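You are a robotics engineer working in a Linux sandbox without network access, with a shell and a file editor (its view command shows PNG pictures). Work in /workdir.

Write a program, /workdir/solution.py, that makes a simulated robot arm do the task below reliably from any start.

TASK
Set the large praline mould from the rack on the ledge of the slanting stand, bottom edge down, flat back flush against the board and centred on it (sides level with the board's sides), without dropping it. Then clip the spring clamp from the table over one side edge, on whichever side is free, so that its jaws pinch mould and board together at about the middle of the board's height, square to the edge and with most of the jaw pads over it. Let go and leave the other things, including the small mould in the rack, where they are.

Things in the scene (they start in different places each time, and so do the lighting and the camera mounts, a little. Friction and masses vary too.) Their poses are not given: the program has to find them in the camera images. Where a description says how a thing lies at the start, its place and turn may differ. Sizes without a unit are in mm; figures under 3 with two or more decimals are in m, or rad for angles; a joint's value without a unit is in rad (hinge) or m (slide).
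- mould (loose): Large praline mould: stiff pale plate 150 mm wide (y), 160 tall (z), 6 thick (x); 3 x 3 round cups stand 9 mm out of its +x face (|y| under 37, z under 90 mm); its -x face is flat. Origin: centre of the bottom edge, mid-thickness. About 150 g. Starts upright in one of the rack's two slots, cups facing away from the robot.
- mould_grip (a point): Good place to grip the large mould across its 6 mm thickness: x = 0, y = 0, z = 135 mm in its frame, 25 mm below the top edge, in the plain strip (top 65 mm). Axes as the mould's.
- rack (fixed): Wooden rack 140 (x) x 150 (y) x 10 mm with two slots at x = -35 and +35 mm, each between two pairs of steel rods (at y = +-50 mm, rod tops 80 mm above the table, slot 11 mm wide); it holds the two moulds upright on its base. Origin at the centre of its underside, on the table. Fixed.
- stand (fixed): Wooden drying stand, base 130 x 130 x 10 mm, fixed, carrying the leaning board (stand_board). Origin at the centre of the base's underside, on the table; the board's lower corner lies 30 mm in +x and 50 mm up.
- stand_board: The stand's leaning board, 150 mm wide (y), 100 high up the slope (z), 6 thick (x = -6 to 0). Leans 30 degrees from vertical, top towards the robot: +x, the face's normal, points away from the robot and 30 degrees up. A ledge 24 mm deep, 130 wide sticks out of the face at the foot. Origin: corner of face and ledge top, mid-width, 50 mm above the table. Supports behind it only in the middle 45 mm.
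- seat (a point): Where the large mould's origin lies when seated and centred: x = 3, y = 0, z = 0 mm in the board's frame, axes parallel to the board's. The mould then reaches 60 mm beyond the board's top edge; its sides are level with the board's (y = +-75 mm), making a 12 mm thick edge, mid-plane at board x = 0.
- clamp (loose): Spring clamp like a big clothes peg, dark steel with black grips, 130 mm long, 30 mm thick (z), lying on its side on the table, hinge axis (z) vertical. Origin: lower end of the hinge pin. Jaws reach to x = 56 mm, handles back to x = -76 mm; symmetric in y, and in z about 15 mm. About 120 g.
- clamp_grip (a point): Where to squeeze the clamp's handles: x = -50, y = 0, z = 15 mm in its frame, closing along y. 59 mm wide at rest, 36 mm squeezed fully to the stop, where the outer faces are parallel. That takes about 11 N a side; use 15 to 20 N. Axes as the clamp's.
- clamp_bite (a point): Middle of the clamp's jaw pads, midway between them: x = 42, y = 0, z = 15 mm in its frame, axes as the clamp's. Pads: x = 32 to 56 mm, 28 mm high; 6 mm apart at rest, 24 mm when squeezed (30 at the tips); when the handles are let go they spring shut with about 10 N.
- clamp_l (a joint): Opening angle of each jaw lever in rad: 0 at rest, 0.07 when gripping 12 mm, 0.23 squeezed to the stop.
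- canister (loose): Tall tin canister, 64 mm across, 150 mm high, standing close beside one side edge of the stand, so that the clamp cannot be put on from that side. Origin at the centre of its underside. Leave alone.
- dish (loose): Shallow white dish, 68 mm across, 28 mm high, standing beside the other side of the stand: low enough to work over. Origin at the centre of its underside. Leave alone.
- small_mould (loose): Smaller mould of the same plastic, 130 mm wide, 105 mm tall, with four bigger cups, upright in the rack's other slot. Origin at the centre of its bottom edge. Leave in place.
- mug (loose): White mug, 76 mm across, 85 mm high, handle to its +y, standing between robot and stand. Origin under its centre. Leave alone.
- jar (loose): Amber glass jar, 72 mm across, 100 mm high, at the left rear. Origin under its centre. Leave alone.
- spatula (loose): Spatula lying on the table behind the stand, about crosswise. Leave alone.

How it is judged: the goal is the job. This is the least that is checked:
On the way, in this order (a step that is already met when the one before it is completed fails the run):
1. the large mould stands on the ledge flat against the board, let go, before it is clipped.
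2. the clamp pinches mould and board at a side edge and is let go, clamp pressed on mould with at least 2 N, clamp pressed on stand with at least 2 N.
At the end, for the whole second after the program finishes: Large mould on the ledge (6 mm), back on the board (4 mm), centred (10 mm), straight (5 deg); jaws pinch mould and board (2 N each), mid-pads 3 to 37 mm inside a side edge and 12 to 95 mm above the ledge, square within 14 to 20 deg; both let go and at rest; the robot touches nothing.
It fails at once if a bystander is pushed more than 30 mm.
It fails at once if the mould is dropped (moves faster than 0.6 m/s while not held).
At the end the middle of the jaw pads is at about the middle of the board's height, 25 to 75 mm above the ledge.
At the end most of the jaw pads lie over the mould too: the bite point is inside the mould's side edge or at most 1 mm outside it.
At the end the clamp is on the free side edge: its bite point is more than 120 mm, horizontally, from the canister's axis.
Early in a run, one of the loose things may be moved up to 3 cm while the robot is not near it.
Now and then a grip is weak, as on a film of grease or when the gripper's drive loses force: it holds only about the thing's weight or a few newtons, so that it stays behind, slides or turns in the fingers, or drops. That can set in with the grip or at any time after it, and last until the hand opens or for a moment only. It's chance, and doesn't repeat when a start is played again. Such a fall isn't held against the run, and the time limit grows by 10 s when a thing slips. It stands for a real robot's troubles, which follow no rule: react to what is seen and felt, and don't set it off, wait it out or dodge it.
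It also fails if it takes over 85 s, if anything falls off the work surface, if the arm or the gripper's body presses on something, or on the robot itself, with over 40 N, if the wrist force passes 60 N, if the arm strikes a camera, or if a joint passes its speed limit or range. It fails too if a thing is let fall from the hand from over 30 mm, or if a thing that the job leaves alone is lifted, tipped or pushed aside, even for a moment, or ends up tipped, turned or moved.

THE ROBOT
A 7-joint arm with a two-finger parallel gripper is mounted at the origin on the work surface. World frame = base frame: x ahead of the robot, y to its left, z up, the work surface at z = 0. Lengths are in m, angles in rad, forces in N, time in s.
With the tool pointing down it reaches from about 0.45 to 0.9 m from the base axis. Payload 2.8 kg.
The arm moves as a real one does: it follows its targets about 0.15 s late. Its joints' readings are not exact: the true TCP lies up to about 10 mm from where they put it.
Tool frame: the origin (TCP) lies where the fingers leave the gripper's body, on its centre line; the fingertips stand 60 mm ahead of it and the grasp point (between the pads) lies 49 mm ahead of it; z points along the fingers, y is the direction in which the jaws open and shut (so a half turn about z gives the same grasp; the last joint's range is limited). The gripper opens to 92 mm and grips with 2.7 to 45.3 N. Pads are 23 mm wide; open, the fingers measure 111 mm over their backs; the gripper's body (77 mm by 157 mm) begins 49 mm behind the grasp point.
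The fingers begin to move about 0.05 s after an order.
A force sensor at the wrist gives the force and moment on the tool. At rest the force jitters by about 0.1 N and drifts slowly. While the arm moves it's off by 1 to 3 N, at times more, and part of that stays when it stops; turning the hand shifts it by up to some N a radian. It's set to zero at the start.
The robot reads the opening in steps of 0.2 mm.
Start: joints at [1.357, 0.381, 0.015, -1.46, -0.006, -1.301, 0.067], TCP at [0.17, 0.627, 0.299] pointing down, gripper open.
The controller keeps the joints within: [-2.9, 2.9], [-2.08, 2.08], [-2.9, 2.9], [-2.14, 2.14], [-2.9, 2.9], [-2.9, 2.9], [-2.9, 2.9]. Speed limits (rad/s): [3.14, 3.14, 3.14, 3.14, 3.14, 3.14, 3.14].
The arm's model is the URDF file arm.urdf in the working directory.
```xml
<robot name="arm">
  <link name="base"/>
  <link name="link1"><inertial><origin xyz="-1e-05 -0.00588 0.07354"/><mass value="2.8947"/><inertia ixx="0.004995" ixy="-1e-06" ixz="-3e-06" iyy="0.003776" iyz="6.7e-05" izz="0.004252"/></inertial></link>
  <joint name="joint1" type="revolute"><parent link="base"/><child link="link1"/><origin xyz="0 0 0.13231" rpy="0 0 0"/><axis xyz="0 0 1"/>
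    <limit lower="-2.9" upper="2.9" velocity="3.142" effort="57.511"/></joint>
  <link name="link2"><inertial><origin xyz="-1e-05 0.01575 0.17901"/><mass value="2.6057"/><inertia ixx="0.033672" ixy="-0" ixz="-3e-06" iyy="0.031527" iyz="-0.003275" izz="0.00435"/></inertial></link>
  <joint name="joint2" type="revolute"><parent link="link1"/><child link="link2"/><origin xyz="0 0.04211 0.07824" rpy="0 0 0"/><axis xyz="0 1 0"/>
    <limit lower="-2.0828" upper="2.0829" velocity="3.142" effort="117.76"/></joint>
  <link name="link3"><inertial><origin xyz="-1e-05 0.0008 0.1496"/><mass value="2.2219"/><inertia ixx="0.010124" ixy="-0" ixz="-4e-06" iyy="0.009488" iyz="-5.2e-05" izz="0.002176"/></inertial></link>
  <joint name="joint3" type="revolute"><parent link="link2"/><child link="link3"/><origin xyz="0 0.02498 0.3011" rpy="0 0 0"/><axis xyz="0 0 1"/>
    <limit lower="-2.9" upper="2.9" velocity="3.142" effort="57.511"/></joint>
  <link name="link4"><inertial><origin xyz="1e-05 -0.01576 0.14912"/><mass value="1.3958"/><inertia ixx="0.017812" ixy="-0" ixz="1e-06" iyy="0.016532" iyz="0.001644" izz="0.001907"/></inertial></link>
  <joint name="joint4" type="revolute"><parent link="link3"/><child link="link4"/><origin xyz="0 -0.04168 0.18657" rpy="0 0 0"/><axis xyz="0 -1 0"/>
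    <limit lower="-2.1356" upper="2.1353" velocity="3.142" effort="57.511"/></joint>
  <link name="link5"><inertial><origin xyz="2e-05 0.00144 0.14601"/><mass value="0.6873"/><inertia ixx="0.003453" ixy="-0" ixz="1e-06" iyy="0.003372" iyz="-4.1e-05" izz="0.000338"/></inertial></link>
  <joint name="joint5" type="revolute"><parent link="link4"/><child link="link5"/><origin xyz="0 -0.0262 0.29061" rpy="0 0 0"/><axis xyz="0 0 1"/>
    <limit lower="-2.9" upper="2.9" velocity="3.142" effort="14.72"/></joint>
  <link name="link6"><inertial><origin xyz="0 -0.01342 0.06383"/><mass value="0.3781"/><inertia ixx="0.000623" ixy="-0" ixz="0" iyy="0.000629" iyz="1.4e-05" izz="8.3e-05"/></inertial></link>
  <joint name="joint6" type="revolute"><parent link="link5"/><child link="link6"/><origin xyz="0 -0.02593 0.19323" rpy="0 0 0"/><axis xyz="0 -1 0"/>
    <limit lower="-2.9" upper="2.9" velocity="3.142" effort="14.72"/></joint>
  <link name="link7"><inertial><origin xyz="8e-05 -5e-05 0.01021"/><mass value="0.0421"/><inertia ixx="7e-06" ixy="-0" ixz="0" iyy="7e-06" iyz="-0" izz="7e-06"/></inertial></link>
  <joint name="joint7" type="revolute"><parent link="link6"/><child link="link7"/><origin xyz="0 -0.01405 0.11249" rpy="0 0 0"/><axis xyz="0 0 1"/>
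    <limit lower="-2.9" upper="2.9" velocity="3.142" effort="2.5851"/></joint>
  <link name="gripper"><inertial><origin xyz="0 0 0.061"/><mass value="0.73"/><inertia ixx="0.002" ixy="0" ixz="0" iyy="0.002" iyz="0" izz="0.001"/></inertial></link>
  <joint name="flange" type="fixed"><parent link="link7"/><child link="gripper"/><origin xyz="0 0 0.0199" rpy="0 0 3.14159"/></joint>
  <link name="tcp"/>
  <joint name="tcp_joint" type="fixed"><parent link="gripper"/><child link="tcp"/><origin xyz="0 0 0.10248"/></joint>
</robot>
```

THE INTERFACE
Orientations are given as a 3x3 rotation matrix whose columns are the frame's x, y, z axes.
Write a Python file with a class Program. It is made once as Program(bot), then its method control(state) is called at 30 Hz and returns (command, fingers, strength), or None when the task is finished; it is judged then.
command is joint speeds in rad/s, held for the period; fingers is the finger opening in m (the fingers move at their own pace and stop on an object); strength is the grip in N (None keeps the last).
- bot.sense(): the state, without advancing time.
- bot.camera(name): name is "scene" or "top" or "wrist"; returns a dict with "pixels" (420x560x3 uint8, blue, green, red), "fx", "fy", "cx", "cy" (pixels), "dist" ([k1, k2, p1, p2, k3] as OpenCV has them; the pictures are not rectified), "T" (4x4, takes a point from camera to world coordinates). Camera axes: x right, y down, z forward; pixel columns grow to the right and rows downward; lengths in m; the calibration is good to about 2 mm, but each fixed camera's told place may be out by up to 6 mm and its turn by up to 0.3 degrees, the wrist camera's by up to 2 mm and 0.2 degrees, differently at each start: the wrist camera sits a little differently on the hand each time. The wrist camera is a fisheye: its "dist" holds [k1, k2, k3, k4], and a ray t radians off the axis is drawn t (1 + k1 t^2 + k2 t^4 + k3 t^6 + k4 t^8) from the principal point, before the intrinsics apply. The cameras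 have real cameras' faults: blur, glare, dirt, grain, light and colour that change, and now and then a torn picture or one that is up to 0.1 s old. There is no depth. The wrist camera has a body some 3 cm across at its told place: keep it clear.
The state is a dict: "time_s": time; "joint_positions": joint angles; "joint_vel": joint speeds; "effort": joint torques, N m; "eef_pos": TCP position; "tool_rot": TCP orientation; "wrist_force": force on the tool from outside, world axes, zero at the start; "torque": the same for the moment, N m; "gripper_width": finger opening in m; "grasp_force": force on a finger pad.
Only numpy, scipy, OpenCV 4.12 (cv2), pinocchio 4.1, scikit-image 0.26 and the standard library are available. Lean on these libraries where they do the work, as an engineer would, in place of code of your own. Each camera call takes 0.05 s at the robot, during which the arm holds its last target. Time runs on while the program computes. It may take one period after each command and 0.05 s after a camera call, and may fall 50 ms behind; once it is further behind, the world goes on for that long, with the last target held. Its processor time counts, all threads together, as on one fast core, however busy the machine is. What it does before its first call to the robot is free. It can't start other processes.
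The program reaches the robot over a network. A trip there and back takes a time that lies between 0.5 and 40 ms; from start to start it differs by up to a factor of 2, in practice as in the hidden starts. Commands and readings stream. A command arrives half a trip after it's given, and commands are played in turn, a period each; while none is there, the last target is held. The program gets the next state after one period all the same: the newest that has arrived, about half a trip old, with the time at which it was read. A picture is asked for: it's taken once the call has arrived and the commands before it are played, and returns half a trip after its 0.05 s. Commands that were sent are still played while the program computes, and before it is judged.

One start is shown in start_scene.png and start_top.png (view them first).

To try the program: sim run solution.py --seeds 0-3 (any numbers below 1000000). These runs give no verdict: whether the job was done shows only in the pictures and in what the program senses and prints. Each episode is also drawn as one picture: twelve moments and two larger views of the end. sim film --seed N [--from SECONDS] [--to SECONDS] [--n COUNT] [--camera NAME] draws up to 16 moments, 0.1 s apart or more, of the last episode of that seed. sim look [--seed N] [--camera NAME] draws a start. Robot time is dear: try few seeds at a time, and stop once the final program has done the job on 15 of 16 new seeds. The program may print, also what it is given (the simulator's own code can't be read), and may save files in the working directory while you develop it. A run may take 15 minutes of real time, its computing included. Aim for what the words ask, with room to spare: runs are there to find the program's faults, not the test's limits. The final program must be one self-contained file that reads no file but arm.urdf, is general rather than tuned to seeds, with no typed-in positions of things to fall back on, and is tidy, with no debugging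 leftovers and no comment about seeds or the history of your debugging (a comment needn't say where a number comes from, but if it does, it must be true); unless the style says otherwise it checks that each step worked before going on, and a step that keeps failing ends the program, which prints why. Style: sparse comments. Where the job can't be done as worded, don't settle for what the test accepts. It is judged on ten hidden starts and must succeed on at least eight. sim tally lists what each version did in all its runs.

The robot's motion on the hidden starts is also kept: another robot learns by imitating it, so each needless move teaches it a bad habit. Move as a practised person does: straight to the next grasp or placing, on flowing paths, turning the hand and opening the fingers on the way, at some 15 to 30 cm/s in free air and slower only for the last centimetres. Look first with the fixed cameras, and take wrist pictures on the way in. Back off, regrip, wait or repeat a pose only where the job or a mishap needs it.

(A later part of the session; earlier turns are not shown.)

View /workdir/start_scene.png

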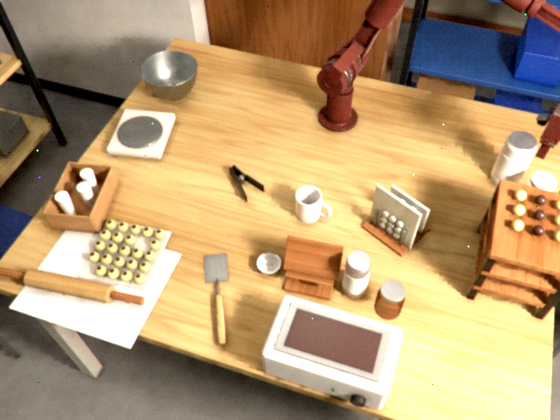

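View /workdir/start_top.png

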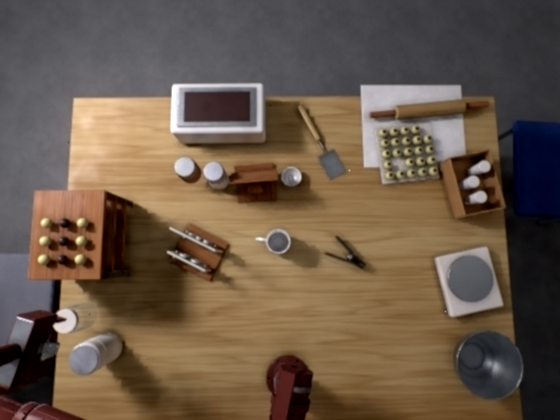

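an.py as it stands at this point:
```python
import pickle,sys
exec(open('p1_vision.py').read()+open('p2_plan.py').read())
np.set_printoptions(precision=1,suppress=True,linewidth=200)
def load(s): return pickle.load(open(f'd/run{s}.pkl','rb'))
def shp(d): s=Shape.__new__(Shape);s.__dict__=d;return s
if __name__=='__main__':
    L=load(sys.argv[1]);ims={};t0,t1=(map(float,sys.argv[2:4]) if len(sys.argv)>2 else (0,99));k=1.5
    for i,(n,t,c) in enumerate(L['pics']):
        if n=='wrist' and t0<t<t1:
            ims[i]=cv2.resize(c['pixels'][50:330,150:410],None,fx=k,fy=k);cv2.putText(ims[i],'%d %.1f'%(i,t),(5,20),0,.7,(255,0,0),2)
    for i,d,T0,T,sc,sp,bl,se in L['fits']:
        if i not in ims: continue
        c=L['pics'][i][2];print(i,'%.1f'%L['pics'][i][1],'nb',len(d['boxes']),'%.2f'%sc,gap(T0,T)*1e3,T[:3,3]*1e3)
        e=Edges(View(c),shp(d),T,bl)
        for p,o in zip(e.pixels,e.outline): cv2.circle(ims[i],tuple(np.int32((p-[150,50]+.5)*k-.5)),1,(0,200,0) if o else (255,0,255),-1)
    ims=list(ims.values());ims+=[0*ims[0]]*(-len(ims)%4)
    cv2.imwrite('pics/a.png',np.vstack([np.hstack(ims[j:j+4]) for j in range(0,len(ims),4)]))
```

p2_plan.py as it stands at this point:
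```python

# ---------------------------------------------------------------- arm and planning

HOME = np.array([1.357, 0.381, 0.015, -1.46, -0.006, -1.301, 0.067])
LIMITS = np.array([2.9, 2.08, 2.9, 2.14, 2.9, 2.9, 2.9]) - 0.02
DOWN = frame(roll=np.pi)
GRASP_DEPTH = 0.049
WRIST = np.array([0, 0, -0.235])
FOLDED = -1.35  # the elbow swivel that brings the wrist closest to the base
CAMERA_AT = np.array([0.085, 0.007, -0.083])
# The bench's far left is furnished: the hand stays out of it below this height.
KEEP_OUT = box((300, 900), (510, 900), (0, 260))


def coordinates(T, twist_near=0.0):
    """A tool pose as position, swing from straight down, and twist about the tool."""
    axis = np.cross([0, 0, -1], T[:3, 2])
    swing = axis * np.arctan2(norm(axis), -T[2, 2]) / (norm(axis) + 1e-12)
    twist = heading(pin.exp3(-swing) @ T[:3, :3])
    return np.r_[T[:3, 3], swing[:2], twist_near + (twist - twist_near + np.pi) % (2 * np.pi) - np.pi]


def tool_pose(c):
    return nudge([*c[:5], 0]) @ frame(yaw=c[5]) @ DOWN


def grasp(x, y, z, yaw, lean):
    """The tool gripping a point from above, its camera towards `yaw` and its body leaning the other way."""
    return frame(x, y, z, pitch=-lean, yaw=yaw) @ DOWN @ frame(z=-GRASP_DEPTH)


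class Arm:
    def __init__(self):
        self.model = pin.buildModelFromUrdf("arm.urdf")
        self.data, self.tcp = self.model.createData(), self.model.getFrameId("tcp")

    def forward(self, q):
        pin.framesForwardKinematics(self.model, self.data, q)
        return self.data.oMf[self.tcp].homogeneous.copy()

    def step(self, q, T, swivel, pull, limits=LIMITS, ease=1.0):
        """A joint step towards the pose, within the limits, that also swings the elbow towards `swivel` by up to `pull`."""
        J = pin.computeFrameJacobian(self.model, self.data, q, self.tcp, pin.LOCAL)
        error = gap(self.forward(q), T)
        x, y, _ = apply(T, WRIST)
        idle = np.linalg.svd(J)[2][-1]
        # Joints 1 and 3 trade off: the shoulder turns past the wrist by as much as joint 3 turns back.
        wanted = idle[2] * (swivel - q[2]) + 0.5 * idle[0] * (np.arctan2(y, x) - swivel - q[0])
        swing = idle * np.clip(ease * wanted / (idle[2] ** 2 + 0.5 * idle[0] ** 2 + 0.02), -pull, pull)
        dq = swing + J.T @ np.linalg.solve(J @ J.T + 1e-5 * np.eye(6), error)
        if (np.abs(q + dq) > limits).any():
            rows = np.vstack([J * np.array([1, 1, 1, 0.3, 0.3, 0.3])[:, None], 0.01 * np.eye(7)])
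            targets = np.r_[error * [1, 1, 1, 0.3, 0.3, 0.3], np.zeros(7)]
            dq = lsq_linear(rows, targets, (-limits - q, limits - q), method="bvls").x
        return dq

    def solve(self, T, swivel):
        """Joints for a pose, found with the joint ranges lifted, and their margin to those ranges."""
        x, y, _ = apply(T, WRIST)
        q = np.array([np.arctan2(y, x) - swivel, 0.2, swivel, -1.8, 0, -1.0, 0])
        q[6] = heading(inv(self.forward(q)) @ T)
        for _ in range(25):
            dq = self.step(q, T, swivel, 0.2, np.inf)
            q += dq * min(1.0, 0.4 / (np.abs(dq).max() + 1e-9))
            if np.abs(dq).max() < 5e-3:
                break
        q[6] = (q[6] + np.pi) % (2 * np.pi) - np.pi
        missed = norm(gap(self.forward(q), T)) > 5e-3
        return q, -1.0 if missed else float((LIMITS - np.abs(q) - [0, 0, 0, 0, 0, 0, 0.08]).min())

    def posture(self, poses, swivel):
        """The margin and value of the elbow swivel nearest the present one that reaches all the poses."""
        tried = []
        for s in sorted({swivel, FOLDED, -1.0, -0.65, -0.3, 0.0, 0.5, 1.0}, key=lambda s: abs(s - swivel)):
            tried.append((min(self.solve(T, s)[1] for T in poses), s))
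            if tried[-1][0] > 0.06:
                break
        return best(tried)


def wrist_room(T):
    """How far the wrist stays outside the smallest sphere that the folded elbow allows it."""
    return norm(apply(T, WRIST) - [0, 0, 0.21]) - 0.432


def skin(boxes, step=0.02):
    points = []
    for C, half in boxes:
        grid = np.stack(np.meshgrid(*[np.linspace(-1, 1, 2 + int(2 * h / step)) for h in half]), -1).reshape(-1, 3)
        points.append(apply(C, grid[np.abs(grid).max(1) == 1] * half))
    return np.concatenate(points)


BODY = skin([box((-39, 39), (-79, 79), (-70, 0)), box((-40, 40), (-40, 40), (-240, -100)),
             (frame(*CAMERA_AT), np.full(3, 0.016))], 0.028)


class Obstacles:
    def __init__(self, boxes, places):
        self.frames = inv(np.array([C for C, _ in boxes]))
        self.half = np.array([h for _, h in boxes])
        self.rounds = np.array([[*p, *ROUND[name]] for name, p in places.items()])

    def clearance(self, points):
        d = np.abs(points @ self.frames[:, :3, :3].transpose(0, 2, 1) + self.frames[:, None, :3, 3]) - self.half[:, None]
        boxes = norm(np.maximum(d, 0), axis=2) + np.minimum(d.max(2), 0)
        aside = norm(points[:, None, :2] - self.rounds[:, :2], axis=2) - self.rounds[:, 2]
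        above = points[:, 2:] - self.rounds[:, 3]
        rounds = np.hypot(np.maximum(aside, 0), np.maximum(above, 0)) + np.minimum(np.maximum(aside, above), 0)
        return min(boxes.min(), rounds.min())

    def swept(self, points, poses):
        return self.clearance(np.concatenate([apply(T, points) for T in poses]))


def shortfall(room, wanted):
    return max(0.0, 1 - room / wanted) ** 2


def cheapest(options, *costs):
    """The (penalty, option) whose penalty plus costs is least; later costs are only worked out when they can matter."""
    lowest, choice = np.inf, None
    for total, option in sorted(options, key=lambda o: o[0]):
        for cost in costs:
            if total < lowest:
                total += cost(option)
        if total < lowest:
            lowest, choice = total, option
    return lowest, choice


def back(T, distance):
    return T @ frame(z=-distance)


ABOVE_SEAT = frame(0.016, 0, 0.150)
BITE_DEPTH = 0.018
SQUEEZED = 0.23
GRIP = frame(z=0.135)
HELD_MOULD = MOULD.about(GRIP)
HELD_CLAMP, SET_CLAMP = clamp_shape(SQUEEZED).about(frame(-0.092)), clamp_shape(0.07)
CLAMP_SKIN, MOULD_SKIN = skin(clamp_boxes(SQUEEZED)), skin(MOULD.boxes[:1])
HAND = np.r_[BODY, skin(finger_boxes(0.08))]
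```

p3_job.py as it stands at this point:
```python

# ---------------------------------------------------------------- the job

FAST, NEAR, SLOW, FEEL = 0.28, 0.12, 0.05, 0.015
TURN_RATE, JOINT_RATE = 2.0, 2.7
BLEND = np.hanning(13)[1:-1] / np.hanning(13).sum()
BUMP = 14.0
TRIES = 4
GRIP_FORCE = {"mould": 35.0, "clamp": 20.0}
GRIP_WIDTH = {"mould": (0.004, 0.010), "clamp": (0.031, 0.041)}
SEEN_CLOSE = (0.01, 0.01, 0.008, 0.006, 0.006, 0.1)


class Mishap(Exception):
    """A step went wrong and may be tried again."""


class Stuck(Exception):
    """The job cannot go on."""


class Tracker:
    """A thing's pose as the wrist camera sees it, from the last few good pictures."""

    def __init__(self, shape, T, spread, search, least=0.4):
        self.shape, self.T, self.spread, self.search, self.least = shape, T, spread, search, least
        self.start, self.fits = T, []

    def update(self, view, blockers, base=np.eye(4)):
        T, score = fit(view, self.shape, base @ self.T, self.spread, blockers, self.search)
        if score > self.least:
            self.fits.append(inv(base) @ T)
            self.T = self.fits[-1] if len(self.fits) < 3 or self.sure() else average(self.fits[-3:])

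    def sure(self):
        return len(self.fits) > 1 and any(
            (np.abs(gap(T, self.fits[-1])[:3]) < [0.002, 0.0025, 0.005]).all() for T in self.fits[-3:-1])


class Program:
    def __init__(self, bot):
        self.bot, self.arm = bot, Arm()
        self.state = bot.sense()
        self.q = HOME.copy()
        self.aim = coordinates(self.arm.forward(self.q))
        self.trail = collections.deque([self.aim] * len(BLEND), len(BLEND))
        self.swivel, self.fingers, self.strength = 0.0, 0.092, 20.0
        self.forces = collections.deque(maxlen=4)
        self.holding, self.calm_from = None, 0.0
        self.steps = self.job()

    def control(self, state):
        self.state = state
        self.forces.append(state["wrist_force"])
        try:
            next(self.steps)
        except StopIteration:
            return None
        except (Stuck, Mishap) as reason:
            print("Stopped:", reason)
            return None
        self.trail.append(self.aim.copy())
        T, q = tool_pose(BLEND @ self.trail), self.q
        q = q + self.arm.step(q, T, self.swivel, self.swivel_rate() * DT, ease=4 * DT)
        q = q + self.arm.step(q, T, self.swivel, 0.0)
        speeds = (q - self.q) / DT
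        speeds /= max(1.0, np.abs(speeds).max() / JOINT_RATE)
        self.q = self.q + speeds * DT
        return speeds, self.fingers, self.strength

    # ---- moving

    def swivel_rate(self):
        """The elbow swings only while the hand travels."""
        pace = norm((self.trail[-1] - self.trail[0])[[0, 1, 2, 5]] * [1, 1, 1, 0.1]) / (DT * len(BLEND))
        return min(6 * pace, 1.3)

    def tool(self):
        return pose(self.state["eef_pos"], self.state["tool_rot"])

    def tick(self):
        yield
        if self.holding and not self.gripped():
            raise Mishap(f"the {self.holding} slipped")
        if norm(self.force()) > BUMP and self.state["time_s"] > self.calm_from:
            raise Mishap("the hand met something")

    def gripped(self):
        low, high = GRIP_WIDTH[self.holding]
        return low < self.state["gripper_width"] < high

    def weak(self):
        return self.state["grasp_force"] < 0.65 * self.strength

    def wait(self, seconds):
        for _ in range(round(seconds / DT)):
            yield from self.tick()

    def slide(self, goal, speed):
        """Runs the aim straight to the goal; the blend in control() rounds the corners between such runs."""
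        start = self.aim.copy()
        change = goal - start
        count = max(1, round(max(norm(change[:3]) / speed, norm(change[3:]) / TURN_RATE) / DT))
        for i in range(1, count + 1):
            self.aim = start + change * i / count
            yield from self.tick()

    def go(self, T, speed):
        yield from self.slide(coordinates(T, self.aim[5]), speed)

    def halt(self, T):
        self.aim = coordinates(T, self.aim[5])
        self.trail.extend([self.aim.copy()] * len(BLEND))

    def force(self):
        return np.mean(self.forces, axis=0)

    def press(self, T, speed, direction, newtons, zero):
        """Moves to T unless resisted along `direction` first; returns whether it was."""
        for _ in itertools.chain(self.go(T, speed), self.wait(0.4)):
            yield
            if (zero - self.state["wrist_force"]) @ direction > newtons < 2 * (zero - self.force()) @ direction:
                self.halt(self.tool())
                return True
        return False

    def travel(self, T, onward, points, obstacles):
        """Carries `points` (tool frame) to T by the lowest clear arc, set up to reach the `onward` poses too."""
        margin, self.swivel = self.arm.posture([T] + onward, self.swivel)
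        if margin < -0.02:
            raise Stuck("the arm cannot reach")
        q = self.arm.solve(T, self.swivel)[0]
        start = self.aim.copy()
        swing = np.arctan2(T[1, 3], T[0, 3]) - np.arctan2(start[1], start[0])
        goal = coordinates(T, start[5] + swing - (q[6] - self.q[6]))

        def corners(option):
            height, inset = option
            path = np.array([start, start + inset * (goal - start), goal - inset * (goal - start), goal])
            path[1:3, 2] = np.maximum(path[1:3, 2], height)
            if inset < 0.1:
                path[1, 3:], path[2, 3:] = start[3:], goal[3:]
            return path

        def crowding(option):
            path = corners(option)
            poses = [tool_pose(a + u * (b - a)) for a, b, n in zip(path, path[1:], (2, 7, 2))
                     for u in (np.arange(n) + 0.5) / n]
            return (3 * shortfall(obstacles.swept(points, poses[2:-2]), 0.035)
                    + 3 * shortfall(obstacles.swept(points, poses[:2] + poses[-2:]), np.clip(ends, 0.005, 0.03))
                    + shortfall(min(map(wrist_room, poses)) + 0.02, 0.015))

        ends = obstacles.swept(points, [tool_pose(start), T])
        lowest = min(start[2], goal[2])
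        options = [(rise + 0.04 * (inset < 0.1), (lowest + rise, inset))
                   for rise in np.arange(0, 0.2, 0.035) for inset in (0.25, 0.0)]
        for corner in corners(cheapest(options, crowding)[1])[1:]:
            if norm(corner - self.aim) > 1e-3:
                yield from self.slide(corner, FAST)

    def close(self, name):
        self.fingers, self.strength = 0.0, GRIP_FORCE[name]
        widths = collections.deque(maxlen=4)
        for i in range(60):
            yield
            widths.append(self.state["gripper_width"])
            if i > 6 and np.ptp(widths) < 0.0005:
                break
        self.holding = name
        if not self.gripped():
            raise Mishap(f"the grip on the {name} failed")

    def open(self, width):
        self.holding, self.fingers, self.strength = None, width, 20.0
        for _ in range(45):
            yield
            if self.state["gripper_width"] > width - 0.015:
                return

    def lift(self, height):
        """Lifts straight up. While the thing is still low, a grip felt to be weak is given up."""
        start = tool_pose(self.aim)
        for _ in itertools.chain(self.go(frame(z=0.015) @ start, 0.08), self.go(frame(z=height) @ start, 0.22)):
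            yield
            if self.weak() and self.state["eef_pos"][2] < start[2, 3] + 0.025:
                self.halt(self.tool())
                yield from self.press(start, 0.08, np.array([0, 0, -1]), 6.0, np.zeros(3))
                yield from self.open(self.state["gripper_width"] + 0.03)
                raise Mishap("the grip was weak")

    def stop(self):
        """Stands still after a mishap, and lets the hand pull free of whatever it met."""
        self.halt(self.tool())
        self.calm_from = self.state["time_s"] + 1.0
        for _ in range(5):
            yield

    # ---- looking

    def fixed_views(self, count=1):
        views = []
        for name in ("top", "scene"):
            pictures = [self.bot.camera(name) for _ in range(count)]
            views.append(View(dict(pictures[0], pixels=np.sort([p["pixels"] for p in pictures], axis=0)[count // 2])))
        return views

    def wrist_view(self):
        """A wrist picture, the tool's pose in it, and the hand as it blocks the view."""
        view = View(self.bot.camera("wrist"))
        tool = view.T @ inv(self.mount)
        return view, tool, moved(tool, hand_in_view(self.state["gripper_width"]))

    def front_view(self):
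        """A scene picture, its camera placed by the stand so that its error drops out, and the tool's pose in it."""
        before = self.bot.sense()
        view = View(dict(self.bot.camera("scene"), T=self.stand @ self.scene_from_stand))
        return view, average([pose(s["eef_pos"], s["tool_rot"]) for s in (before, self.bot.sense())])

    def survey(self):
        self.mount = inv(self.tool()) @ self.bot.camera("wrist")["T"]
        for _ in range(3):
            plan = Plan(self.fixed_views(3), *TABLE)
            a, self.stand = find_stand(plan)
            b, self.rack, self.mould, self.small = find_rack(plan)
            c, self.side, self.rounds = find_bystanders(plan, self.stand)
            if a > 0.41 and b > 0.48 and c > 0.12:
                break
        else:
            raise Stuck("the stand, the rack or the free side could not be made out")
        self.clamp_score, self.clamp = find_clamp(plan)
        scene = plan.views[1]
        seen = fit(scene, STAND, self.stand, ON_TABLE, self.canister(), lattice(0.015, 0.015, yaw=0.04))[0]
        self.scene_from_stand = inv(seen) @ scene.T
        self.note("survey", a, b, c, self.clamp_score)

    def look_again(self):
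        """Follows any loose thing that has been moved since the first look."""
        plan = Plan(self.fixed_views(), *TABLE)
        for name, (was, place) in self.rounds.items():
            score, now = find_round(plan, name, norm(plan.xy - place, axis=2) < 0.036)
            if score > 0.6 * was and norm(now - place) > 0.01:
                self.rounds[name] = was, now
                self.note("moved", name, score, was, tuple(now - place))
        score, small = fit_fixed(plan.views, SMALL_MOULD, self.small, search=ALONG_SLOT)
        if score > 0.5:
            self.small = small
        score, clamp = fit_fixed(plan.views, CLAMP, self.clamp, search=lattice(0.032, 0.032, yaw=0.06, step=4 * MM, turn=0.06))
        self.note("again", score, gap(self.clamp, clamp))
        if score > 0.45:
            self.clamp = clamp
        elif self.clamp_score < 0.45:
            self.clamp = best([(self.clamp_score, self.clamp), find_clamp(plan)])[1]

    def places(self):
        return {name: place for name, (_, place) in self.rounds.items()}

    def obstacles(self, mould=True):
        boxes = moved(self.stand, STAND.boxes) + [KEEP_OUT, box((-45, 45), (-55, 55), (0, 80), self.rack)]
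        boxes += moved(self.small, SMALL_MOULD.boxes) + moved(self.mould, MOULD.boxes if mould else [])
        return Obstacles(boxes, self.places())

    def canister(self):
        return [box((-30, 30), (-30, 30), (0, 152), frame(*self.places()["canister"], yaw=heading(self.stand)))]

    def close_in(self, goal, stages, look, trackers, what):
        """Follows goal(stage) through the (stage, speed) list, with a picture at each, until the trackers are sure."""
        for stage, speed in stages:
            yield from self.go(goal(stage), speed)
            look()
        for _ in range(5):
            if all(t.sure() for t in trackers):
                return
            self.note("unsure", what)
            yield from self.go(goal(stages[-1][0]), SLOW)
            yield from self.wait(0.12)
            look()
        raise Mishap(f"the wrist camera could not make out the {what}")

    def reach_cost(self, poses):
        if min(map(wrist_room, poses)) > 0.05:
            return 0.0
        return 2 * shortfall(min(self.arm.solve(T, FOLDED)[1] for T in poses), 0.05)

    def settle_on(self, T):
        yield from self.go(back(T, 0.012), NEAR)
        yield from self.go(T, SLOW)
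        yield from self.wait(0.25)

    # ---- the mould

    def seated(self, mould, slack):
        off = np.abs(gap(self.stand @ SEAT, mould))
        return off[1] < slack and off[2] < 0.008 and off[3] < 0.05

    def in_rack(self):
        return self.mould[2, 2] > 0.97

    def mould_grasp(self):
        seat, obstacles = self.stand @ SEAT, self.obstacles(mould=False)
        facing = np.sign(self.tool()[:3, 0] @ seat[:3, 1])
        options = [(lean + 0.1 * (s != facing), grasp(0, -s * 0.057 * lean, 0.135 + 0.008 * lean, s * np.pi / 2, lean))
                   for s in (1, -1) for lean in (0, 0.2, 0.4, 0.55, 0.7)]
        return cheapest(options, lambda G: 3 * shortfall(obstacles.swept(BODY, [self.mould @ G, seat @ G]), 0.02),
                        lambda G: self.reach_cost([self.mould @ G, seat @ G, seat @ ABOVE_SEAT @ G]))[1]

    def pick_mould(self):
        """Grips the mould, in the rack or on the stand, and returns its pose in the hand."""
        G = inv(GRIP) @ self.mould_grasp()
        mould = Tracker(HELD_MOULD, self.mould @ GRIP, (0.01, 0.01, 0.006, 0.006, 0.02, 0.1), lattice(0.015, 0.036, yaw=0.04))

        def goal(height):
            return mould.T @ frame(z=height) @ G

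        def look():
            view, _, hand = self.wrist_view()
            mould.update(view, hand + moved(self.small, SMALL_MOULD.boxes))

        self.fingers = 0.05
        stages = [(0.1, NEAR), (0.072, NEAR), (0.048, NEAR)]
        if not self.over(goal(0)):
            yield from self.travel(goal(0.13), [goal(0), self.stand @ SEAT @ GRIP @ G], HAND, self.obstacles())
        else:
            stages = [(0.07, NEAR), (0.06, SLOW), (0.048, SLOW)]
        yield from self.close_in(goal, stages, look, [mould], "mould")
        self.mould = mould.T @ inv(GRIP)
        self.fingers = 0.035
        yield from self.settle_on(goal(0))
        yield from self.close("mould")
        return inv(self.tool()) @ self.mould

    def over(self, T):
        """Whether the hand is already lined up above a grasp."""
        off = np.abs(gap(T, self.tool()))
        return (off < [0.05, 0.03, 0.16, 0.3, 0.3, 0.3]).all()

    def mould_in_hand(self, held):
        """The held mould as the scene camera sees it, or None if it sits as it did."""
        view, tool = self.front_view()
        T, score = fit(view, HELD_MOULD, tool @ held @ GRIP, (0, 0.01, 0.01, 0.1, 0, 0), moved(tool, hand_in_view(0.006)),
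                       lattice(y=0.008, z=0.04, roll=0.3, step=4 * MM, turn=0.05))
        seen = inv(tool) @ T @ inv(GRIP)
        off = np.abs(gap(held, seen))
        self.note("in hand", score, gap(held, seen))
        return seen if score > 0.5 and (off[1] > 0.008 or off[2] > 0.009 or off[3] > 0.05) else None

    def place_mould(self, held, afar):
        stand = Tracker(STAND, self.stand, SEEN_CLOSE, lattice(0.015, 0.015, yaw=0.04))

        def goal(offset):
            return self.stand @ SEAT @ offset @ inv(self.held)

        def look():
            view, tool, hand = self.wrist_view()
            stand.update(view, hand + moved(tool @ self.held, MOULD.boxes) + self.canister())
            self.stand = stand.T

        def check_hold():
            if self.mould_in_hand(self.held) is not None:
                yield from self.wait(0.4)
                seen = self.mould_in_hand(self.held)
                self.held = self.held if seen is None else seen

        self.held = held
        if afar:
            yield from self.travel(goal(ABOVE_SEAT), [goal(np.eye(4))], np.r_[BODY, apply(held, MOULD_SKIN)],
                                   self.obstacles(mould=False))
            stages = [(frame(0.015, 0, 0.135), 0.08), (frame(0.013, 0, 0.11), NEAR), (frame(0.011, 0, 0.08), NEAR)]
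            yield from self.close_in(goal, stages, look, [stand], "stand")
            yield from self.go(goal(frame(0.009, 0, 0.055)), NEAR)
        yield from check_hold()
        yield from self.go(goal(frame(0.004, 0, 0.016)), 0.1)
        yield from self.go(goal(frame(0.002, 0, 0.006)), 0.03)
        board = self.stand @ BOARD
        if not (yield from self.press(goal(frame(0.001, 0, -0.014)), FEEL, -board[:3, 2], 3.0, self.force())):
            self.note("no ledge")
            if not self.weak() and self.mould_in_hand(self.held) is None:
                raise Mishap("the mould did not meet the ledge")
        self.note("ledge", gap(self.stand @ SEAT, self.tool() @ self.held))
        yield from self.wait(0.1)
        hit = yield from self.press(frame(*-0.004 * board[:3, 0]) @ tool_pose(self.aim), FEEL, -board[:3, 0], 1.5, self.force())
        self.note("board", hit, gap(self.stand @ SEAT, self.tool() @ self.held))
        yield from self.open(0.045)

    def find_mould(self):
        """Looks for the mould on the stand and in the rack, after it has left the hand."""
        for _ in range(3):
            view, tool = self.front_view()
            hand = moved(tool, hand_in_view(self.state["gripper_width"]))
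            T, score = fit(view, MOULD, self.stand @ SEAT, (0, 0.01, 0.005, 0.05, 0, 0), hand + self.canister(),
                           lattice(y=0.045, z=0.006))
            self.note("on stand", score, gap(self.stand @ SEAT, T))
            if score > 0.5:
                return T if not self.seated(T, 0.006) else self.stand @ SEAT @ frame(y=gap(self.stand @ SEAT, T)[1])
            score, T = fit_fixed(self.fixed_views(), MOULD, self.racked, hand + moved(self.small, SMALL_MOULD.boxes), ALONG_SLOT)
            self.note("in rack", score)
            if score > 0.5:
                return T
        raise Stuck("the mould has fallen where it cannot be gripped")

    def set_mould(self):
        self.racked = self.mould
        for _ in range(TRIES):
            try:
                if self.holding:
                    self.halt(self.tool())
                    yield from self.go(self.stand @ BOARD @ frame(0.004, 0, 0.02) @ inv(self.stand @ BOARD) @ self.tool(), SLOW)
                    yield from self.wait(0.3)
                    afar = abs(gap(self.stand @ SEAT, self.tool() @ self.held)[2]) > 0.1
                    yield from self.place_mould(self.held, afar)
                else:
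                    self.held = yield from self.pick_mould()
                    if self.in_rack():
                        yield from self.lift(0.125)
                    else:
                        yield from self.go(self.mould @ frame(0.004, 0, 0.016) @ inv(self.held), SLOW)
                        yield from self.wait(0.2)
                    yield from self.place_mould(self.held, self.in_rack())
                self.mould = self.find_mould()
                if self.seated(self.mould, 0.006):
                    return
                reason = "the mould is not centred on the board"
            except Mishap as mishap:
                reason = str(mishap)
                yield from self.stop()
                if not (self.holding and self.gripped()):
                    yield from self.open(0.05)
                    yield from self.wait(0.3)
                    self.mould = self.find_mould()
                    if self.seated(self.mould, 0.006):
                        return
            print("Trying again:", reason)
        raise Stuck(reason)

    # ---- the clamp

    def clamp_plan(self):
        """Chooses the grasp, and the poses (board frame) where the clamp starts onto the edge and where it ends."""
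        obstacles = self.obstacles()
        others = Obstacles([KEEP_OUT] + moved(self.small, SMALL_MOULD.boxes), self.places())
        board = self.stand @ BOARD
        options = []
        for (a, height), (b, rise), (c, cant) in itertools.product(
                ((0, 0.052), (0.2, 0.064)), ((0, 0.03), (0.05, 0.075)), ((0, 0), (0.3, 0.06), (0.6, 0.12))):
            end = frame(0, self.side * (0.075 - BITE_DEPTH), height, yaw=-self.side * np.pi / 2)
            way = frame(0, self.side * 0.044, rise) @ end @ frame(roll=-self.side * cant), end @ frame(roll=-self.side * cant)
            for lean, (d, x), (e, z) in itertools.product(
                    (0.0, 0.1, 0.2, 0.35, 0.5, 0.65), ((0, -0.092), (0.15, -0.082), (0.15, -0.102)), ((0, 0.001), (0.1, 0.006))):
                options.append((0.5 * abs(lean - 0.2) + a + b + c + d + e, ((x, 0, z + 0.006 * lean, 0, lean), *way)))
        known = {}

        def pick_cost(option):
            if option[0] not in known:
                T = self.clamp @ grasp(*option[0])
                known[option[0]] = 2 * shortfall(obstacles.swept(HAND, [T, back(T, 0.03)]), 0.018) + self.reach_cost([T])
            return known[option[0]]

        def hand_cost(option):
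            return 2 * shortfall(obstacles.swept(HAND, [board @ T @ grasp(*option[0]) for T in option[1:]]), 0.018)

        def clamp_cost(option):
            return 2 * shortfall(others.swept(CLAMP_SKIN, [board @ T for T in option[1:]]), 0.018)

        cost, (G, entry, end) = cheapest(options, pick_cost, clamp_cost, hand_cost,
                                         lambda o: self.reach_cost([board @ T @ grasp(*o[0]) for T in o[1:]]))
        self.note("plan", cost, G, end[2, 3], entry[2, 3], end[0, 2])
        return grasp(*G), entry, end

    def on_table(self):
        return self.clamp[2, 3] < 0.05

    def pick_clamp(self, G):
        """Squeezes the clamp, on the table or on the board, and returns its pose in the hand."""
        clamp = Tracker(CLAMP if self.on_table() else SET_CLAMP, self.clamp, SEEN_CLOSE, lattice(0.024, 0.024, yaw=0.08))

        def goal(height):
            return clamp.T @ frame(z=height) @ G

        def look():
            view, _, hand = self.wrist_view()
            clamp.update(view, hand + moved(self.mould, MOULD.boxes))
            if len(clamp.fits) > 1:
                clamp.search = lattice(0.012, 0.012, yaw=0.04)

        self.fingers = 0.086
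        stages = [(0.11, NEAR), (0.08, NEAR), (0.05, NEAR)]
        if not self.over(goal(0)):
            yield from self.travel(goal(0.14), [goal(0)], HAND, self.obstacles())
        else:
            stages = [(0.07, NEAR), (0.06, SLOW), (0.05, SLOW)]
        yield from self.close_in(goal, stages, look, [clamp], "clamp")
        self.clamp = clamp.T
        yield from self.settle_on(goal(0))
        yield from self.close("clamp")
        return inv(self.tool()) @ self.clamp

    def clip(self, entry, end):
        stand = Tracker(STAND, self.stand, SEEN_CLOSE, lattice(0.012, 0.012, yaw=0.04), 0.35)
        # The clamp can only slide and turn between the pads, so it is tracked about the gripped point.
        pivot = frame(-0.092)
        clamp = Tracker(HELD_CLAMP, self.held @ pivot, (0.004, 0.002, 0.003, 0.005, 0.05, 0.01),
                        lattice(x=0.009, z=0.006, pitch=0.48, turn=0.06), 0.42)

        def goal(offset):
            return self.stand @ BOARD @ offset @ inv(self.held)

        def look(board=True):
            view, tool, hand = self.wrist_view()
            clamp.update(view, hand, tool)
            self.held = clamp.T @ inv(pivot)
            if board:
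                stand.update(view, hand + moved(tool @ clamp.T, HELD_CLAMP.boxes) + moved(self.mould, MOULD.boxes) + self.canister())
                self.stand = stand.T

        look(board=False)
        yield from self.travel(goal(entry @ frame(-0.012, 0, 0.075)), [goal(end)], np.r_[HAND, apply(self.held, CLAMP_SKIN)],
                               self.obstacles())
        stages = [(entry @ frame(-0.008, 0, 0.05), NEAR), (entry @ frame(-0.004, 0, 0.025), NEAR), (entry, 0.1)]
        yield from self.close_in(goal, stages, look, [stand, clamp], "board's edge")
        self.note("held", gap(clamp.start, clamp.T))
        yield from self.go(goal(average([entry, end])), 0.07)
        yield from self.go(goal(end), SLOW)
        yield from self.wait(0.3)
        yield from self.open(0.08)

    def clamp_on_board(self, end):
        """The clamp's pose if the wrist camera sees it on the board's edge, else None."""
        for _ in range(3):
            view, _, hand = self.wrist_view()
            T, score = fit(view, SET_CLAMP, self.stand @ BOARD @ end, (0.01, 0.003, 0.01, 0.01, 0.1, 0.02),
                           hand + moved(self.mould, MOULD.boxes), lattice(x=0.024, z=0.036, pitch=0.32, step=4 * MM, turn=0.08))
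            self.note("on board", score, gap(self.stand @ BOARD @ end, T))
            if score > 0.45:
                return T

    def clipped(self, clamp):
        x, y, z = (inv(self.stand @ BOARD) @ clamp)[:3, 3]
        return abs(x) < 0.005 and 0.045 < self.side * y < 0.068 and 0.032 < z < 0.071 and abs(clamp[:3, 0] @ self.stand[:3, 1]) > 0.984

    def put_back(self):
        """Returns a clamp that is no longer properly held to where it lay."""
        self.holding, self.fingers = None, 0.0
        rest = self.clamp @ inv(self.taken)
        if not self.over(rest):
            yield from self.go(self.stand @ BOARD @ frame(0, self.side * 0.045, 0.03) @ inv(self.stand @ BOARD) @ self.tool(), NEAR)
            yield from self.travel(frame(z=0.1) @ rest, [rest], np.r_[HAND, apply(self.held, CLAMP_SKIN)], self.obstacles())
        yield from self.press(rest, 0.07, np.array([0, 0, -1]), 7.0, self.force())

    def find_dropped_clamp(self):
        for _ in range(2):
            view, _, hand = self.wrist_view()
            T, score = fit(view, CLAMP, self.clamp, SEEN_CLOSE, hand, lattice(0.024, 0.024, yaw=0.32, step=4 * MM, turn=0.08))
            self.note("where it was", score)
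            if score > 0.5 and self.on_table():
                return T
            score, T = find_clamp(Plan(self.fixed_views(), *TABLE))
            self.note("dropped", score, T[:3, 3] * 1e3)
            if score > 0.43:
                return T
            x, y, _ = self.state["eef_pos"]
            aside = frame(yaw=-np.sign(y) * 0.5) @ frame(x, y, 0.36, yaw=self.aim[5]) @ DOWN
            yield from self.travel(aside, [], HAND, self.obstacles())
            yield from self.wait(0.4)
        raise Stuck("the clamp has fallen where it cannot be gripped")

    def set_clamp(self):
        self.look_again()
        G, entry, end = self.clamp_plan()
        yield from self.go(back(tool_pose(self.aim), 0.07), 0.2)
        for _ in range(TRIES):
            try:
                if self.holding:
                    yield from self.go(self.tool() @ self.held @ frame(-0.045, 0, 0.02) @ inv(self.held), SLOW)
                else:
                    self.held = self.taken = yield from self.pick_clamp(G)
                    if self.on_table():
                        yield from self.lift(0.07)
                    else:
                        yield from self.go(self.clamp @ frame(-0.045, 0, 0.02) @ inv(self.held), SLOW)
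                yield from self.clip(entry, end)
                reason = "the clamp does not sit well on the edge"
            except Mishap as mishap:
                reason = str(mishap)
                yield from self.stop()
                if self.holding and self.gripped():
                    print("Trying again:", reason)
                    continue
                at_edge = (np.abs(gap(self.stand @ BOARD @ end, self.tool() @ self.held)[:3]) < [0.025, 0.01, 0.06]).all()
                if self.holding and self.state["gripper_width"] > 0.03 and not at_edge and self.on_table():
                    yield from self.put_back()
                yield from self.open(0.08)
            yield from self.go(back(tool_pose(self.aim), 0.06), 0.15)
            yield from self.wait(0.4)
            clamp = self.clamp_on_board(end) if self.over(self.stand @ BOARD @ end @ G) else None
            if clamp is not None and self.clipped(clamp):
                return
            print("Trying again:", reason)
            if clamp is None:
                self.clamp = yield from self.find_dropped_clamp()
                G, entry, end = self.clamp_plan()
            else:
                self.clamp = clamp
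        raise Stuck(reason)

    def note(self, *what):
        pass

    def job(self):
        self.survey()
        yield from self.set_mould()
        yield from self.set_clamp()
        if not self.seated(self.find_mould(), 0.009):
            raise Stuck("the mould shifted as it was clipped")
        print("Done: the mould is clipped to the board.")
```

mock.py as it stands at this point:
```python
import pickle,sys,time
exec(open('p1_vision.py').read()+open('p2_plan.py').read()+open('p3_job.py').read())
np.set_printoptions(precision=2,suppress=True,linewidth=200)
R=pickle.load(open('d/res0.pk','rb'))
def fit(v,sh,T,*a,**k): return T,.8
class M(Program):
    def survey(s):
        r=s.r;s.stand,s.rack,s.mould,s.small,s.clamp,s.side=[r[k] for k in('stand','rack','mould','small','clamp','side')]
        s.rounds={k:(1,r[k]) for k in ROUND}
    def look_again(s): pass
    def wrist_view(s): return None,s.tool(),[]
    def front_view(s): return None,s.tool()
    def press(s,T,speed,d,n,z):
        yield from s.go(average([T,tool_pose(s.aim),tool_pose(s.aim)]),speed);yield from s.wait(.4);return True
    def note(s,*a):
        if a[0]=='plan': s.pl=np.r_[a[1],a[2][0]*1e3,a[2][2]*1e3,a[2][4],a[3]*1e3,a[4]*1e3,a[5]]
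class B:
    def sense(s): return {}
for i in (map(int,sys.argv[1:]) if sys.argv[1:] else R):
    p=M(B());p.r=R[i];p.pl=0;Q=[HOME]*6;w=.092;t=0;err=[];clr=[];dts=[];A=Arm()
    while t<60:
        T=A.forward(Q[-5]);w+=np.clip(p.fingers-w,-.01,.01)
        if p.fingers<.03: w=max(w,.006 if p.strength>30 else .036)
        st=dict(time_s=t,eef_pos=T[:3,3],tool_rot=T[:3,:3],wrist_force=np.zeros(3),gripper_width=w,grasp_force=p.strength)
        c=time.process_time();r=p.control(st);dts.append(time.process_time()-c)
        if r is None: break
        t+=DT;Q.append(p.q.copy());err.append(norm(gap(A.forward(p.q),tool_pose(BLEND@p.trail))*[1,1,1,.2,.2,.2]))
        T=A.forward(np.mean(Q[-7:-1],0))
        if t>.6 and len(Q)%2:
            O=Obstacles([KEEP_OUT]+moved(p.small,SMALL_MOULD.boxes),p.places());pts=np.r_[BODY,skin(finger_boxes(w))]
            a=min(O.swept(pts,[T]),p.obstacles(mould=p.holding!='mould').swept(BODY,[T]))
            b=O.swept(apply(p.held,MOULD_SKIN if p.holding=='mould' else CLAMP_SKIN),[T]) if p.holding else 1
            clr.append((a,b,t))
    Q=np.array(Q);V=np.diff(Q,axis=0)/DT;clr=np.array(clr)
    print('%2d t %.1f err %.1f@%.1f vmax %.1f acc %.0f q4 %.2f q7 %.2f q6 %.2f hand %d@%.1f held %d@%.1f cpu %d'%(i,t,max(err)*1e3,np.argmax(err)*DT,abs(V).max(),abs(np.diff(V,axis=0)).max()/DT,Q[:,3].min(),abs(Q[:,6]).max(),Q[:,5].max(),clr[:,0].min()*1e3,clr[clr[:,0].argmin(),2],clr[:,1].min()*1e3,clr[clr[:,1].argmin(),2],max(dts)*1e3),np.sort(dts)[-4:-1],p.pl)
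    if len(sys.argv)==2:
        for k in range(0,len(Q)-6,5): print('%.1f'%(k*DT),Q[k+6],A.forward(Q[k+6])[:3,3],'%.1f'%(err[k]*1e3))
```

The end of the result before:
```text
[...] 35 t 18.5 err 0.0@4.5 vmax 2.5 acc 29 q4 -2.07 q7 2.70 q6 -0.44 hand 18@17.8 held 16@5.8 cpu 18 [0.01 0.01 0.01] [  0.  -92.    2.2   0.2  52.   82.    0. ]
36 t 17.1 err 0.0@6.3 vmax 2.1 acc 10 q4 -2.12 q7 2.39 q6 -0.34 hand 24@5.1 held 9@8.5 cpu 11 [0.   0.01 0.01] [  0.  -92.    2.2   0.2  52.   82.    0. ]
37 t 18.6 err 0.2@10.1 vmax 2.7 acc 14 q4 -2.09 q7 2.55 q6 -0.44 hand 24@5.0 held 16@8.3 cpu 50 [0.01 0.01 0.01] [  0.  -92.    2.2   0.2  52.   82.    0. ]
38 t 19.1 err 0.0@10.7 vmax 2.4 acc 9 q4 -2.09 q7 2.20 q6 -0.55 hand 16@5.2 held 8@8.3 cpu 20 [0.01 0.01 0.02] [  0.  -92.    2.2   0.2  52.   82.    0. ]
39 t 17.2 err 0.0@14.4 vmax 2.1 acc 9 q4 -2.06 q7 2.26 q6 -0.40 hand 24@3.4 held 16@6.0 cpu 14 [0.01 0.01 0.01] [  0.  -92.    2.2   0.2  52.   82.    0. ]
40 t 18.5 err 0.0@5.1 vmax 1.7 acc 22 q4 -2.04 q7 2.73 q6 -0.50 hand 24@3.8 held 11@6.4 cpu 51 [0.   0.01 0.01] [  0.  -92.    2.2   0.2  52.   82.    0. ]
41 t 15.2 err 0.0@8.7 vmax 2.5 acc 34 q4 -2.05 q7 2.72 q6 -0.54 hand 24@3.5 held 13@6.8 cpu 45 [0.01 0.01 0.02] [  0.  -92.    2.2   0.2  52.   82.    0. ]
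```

```bash
cd /workdir; export OMP_NUM_THREADS=1 OPENBLAS_NUM_THREADS=1
python3 - <<'E'
s=open('p2_plan.py').read()
s=s.replace('''def coordinates(T, twist_near=0.0):
    """A tool pose as position, swing from straight down, and twist about the tool."""''','''def coordinates(T, twist_near, swivel):
    """The arm's aim: the tool's position, swing from straight down and twist, then the elbow's swivel."""''').replace("% (2 * np.pi) - np.pi]\n\n\ndef tool_pose","% (2 * np.pi) - np.pi, swivel]\n\n\ndef tool_pose")
s=s.replace("ABOVE_SEAT = frame(0.016, 0, 0.150)","ABOVE_SEAT = frame(0.018, 0, 0.170)")
open('p2_plan.py','w').write(s)
s=open('p3_job.py').read()
s=s.replace("coordinates(self.arm.forward(self.q))","coordinates(self.arm.forward(self.q), 0.0, 0.0)").replace("coordinates(T, self.aim[5])","coordinates(T, *self.aim[5:])")
s=s.replace("self.swivel, self.fingers, self.strength = 0.0, 0.092, 20.0","self.fingers, self.strength = 0.092, 20.0")
a=s.index("        T, q = tool_pose(BLEND");b=s.index("        speeds = (q")
s=s[:a]+'''        aim = BLEND @ self.trail
        q = self.q + self.arm.step(self.q, tool_pose(aim), aim[6], 2 * DT, ease=6 * DT)
        q += self.arm.step(q, tool_pose(aim), aim[6], 0.0)
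'''+s[b:]
a=s.index("    def swivel_rate");b=s.index("    def tool(self)");s=s[:a]+s[b:]
s=s.replace('''    def slide(self, goal, speed):''','''    def slide(self, goal, speed, least=0.0):''').replace("max(norm(change[:3]) / speed, norm(change[3:]) / TURN_RATE)","max(norm(change[:3]) / speed, norm(change[3:6]) / TURN_RATE, least)")
a=s.index("    def travel(");b=s.index("    def close(self")
s=s[:a]+'''    def travel(self, T, onward, points, obstacles):
        """Carries `points` (tool frame) to T by the lowest clear arc, set up to reach the `onward` poses too."""
        start = self.aim.copy()
        margin, swivel = self.arm.posture([T] + onward, start[6])
        if margin < -0.02:
            raise Stuck("the arm cannot reach")
        turn = self.arm.solve(T, swivel)[0] - self.q
        swing = np.arctan2(T[1, 3], T[0, 3]) - np.arctan2(start[1], start[0])
        goal = coordinates(T, start[5] + swing - turn[6], swivel)
        nearest = min(norm(start[:2]), norm(goal[:2]), 0.46)

        def corners(option):
            height, inset = option
            path = start + np.array([0, inset, 0.5, 1 - inset, 1])[:, None] * (goal - start)
            path[1:4, 2] = np.maximum(path[1:4, 2], height)
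            path[1:4, :2] *= np.maximum(1, nearest / norm(path[1:4, :2], axis=1))[:, None]
            return path

        def crowding(option):
            path = corners(option)
            poses = [tool_pose(a + u * (b - a)) for a, b, n in zip(path, path[1:], (3, 4, 4, 3))
                     for u in (np.arange(n) + 0.5) / n]
            return (3 * shortfall(obstacles.swept(points, poses[2:-2]), 0.04)
                    + 3 * shortfall(obstacles.swept(points, poses[:2] + poses[-2:]), ends)
                    + shortfall(min(map(wrist_room, poses)) + 0.02, 0.015))

        ends = np.clip(obstacles.swept(points, [tool_pose(start), T]), 0.005, 0.035)
        options = [(rise + 0.04 * (inset == 0), (min(start[2], goal[2]) + rise, inset))
                   for rise in np.arange(0, 0.2, 0.035) for inset in (0.25, 0.0)]
        choice = cheapest(options, crowding)[1]
        shares = choice[1], 0.5 - choice[1], 0.5 - choice[1], choice[1]
        for corner, share in zip(corners(choice)[1:], shares):
            if norm(corner - self.aim) > 1e-3:
                yield from self.slide(corner, FAST, share * np.abs(turn).max() / TURN_RATE)

'''+s[b:]
s=s.replace("TURN_RATE, JOINT_RATE = 2.0, 2.7","TURN_RATE, JOINT_RATE = 1.8, 2.8").replace("self.lift(0.125)","self.lift(0.145)")
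s=s.replace("stages = [(frame(0.015, 0, 0.135), 0.08), (frame(0.013, 0, 0.11), NEAR), (frame(0.011, 0, 0.08), NEAR)]","stages = [(frame(0.016, 0, 0.145), NEAR), (frame(0.014, 0, 0.118), NEAR), (frame(0.012, 0, 0.088), NEAR)]")
# gradual release
s=s.replace('''    def lift(self, height):''','''    def release_clamp(self):
        """Eases the handles apart, so that the pads go on bearing the clamp until its jaws have bitten."""
        self.holding = None
        for width in np.arange(self.state["gripper_width"], 0.058, 0.045 * DT):
            self.fingers = width
            yield
        yield from self.open(0.08)

    def lift(self, height):''').replace('''        yield from self.wait(0.3)
        yield from self.open(0.08)''','''        yield from self.wait(0.2)
        yield from self.release_clamp()''')
s=s.replace("off[1] > 0.008 or off[2] > 0.009 or off[3] > 0.05","off[1] > 0.012 or off[2] > 0.012 or off[3] > 0.07")
open('p3_job.py','w').write(s)
s=open('mock.py').read()
s=s.replace("            clr.append","            if p.holding=='mould' and abs(gap(p.stand@SEAT,T@p.held)[1])<.003: b=1\n            clr.append").replace(",np.sort(dts)[-4:-1],p.pl)",",p.pl if np.ndim(p.pl) and p.pl[0]>.3 else '')")
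open('mock.py','w').write(s)
E
python3 mock.py | grep -v Done
```

```text
 0 t 17.4 err 0.0@6.3 vmax 1.8 acc 8 q4 -2.06 q7 2.49 q6 -0.44 hand 24@4.9 held 47@16.0 cpu 8 
 1 t 19.5 err 0.0@10.9 vmax 1.8 acc 9 q4 -2.06 q7 2.69 q6 -0.37 hand 20@0.8 held 47@18.2 cpu 22 
 2 t 20.4 err 19.1@17.4 vmax 2.8 acc 102 q4 -2.12 q7 2.76 q6 -0.53 hand 4@15.6 held 22@16.0 cpu 247 [  1.34 -82.     6.     0.    52.    82.     0.06]
 3 t 18.8 err 1.1@15.3 vmax 2.8 acc 45 q4 -2.03 q7 2.65 q6 -0.52 hand 24@5.2 held 47@17.5 cpu 69 
 4 t 19.8 err 0.0@16.1 vmax 2.5 acc 12 q4 -2.06 q7 2.22 q6 -0.40 hand -1@13.0 held 0@17.6 cpu 56 [  3.16 -92.     6.6    0.1   52.   127.     0.  ]
 5 t 19.0 err 0.0@10.0 vmax 1.9 acc 7 q4 -2.03 q7 2.64 q6 -0.44 hand 15@18.0 held 31@13.6 cpu 65 
 6 t 20.6 err 0.0@17.4 vmax 2.7 acc 16 q4 -2.07 q7 2.73 q6 -0.46 hand -3@14.8 held 15@18.2 cpu 68 [  3.18 -82.     6.     0.    52.    82.     0.  ]
 7 t 18.6 err 0.0@15.3 vmax 1.6 acc 8 q4 -2.01 q7 2.61 q6 -0.49 hand 18@17.8 held 26@17.3 cpu 59 
 8 t 15.9 err 0.0@5.2 vmax 1.1 acc 6 q4 -2.02 q7 2.57 q6 -0.46 hand 23@3.5 held 45@5.2 cpu 15 
 9 t 18.9 err 0.0@6.7 vmax 2.3 acc 27 q4 -2.04 q7 2.58 q6 -0.45 hand 13@17.0 held 47@17.6 cpu 64 [  0.33 -92.     6.     0.    52.    82.     0.  ]
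10 t 16.8 err 0.0@8.3 vmax 1.4 acc 7 q4 -2.11 q7 2.39 q6 -0.41 hand 16@3.2 held 27@4.0 cpu 19 
11 t 15.7 err 0.0@4.9 vmax 1.7 acc 27 q4 -2.05 q7 2.70 q6 -0.51 hand 23@3.1 held 46@4.4 cpu 22 
12 t 19.2 err 0.0@9.7 vmax 1.4 acc 5 q4 -2.07 q7 2.61 q6 -0.43 hand 24@4.9 held 47@17.8 cpu 63 
13 t 20.9 err 0.0@17.0 vmax 2.3 acc 8 q4 -2.04 q7 2.68 q6 -0.44 hand 23@5.5 held 47@19.6 cpu 63 
14 t 17.9 err 0.0@5.3 vmax 1.3 acc 6 q4 -2.02 q7 2.56 q6 -0.43 hand 15@17.0 held 47@16.6 cpu 62 
15 t 16.7 err 0.0@8.9 vmax 0.8 acc 6 q4 -2.08 q7 2.66 q6 -0.44 hand 24@3.6 held 47@15.4 cpu 20 
16 t 20.0 err 0.0@6.1 vmax 2.3 acc 21 q4 -2.07 q7 2.72 q6 -0.47 hand 5@18.4 held 49@18.6 cpu 253 [  1.18 -92.     1.     0.    52.    82.     0.12]
17 t 16.7 err 0.0@5.9 vmax 1.9 acc 11 q4 -2.06 q7 2.65 q6 -0.45 hand 24@3.8 held 44@5.4 cpu 21 
18 t 17.7 err 0.0@8.3 vmax 2.0 acc 24 q4 -2.05 q7 2.33 q6 -0.45 hand 23@3.4 held 46@4.7 cpu 62 
19 t 17.3 err 0.0@13.8 vmax 2.6 acc 25 q4 -2.10 q7 2.75 q6 -0.60 hand 16@3.2 held 45@5.2 cpu 263 [  0.51 -92.     2.2    0.2   52.    82.     0.06]
20 t 19.4 err 0.0@15.7 vmax 2.4 acc 16 q4 -2.03 q7 2.62 q6 -0.45 hand 17@18.4 held 35@16.8 cpu 51 
21 t 15.5 err 0.0@8.6 vmax 1.9 acc 10 q4 -2.03 q7 2.34 q6 -0.40 hand 24@3.3 held 47@14.2 cpu 15 
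22 t 16.0 err 0.0@8.6 vmax 1.1 acc 5 q4 -2.03 q7 2.11 q6 -0.37 hand 24@3.6 held 47@14.6 cpu 15 
23 t 20.7 err 0.0@7.5 vmax 2.2 acc 21 q4 -2.02 q7 2.74 q6 -0.48 hand 23@5.7 held 32@18.6 cpu 26 
24 t 21.2 err 0.0@10.4 vmax 2.1 acc 7 q4 -2.05 q7 2.71 q6 -0.46 hand 24@5.2 held 46@14.2 cpu 62 
25 t 15.8 err 0.0@8.3 vmax 0.9 acc 7 q4 -2.03 q7 2.60 q6 -0.45 hand 23@3.2 held 47@14.5 cpu 16 
26 t 22.0 err 0.0@11.0 vmax 2.0 acc 11 q4 -2.02 q7 2.72 q6 -0.46 hand 24@5.5 held 47@20.6 cpu 60 
27 t 18.3 err 0.0@5.0 vmax 1.9 acc 7 q4 -2.08 q7 2.59 q6 -0.45 hand 23@3.6 held 47@17.0 cpu 60 
28 t 18.8 err 0.0@15.5 vmax 1.6 acc 8 q4 -2.04 q7 2.71 q6 -0.55 hand 16@17.2 held 2@17.4 cpu 74 [  1.79 -92.     2.2    0.2   64.    94.     0.  ]
29 t 16.2 err 0.0@9.2 vmax 1.0 acc 8 q4 -2.06 q7 2.72 q6 -0.57 hand 16@3.6 held 47@5.3 cpu 26 
30 t 18.9 err 0.0@5.6 vmax 1.8 acc 8 q4 -2.06 q7 2.63 q6 -0.44 hand 24@3.6 held 47@17.6 cpu 63 
31 t 17.0 err 0.0@4.7 vmax 1.7 acc 14 q4 -2.03 q7 2.64 q6 -0.45 hand 24@3.3 held 46@4.6 cpu 20 
32 t 19.7 err 0.0@6.1 vmax 2.0 acc 10 q4 -2.05 q7 2.66 q6 -0.59 hand 16@4.1 held 38@4.9 cpu 31 
33 t 21.7 err 0.0@6.3 vmax 1.9 acc 18 q4 -2.03 q7 2.70 q6 -0.47 hand 13@15.7 held 31@16.8 cpu 68 [  0.54 -82.     6.     0.    52.    82.     0.  ]
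34 t 18.3 err 0.0@5.0 vmax 2.2 acc 37 q4 -2.07 q7 2.73 q6 -0.55 hand 24@3.3 held 45@5.1 cpu 21 
35 t 19.6 err 0.0@8.1 vmax 2.8 acc 42 q4 -2.08 q7 2.71 q6 -0.45 hand 18@18.6 held 47@18.2 cpu 20 
36 t 18.2 err 0.0@10.5 vmax 2.3 acc 16 q4 -2.12 q7 2.45 q6 -0.34 hand 16@5.2 held 47@16.9 cpu 15 
37 t 20.3 err 0.0@10.3 vmax 2.1 acc 11 q4 -2.05 q7 2.56 q6 -0.44 hand 24@5.2 held 33@14.4 cpu 63 
38 t 20.5 err 0.0@6.7 vmax 2.3 acc 19 q4 -2.09 q7 2.31 q6 -0.56 hand 16@5.3 held 27@15.2 cpu 20 
39 t 18.2 err 0.0@15.1 vmax 1.9 acc 8 q4 -2.06 q7 2.26 q6 -0.40 hand 23@3.4 held 47@16.8 cpu 20 
40 t 19.4 err 0.0@5.3 vmax 1.6 acc 8 q4 -2.04 q7 2.73 q6 -0.50 hand 24@3.8 held 18@17.2 cpu 66 
41 t 15.8 err 0.0@8.9 vmax 2.7 acc 23 q4 -2.05 q7 2.73 q6 -0.53 hand 24@3.5 held 47@14.4 cpu 62
```

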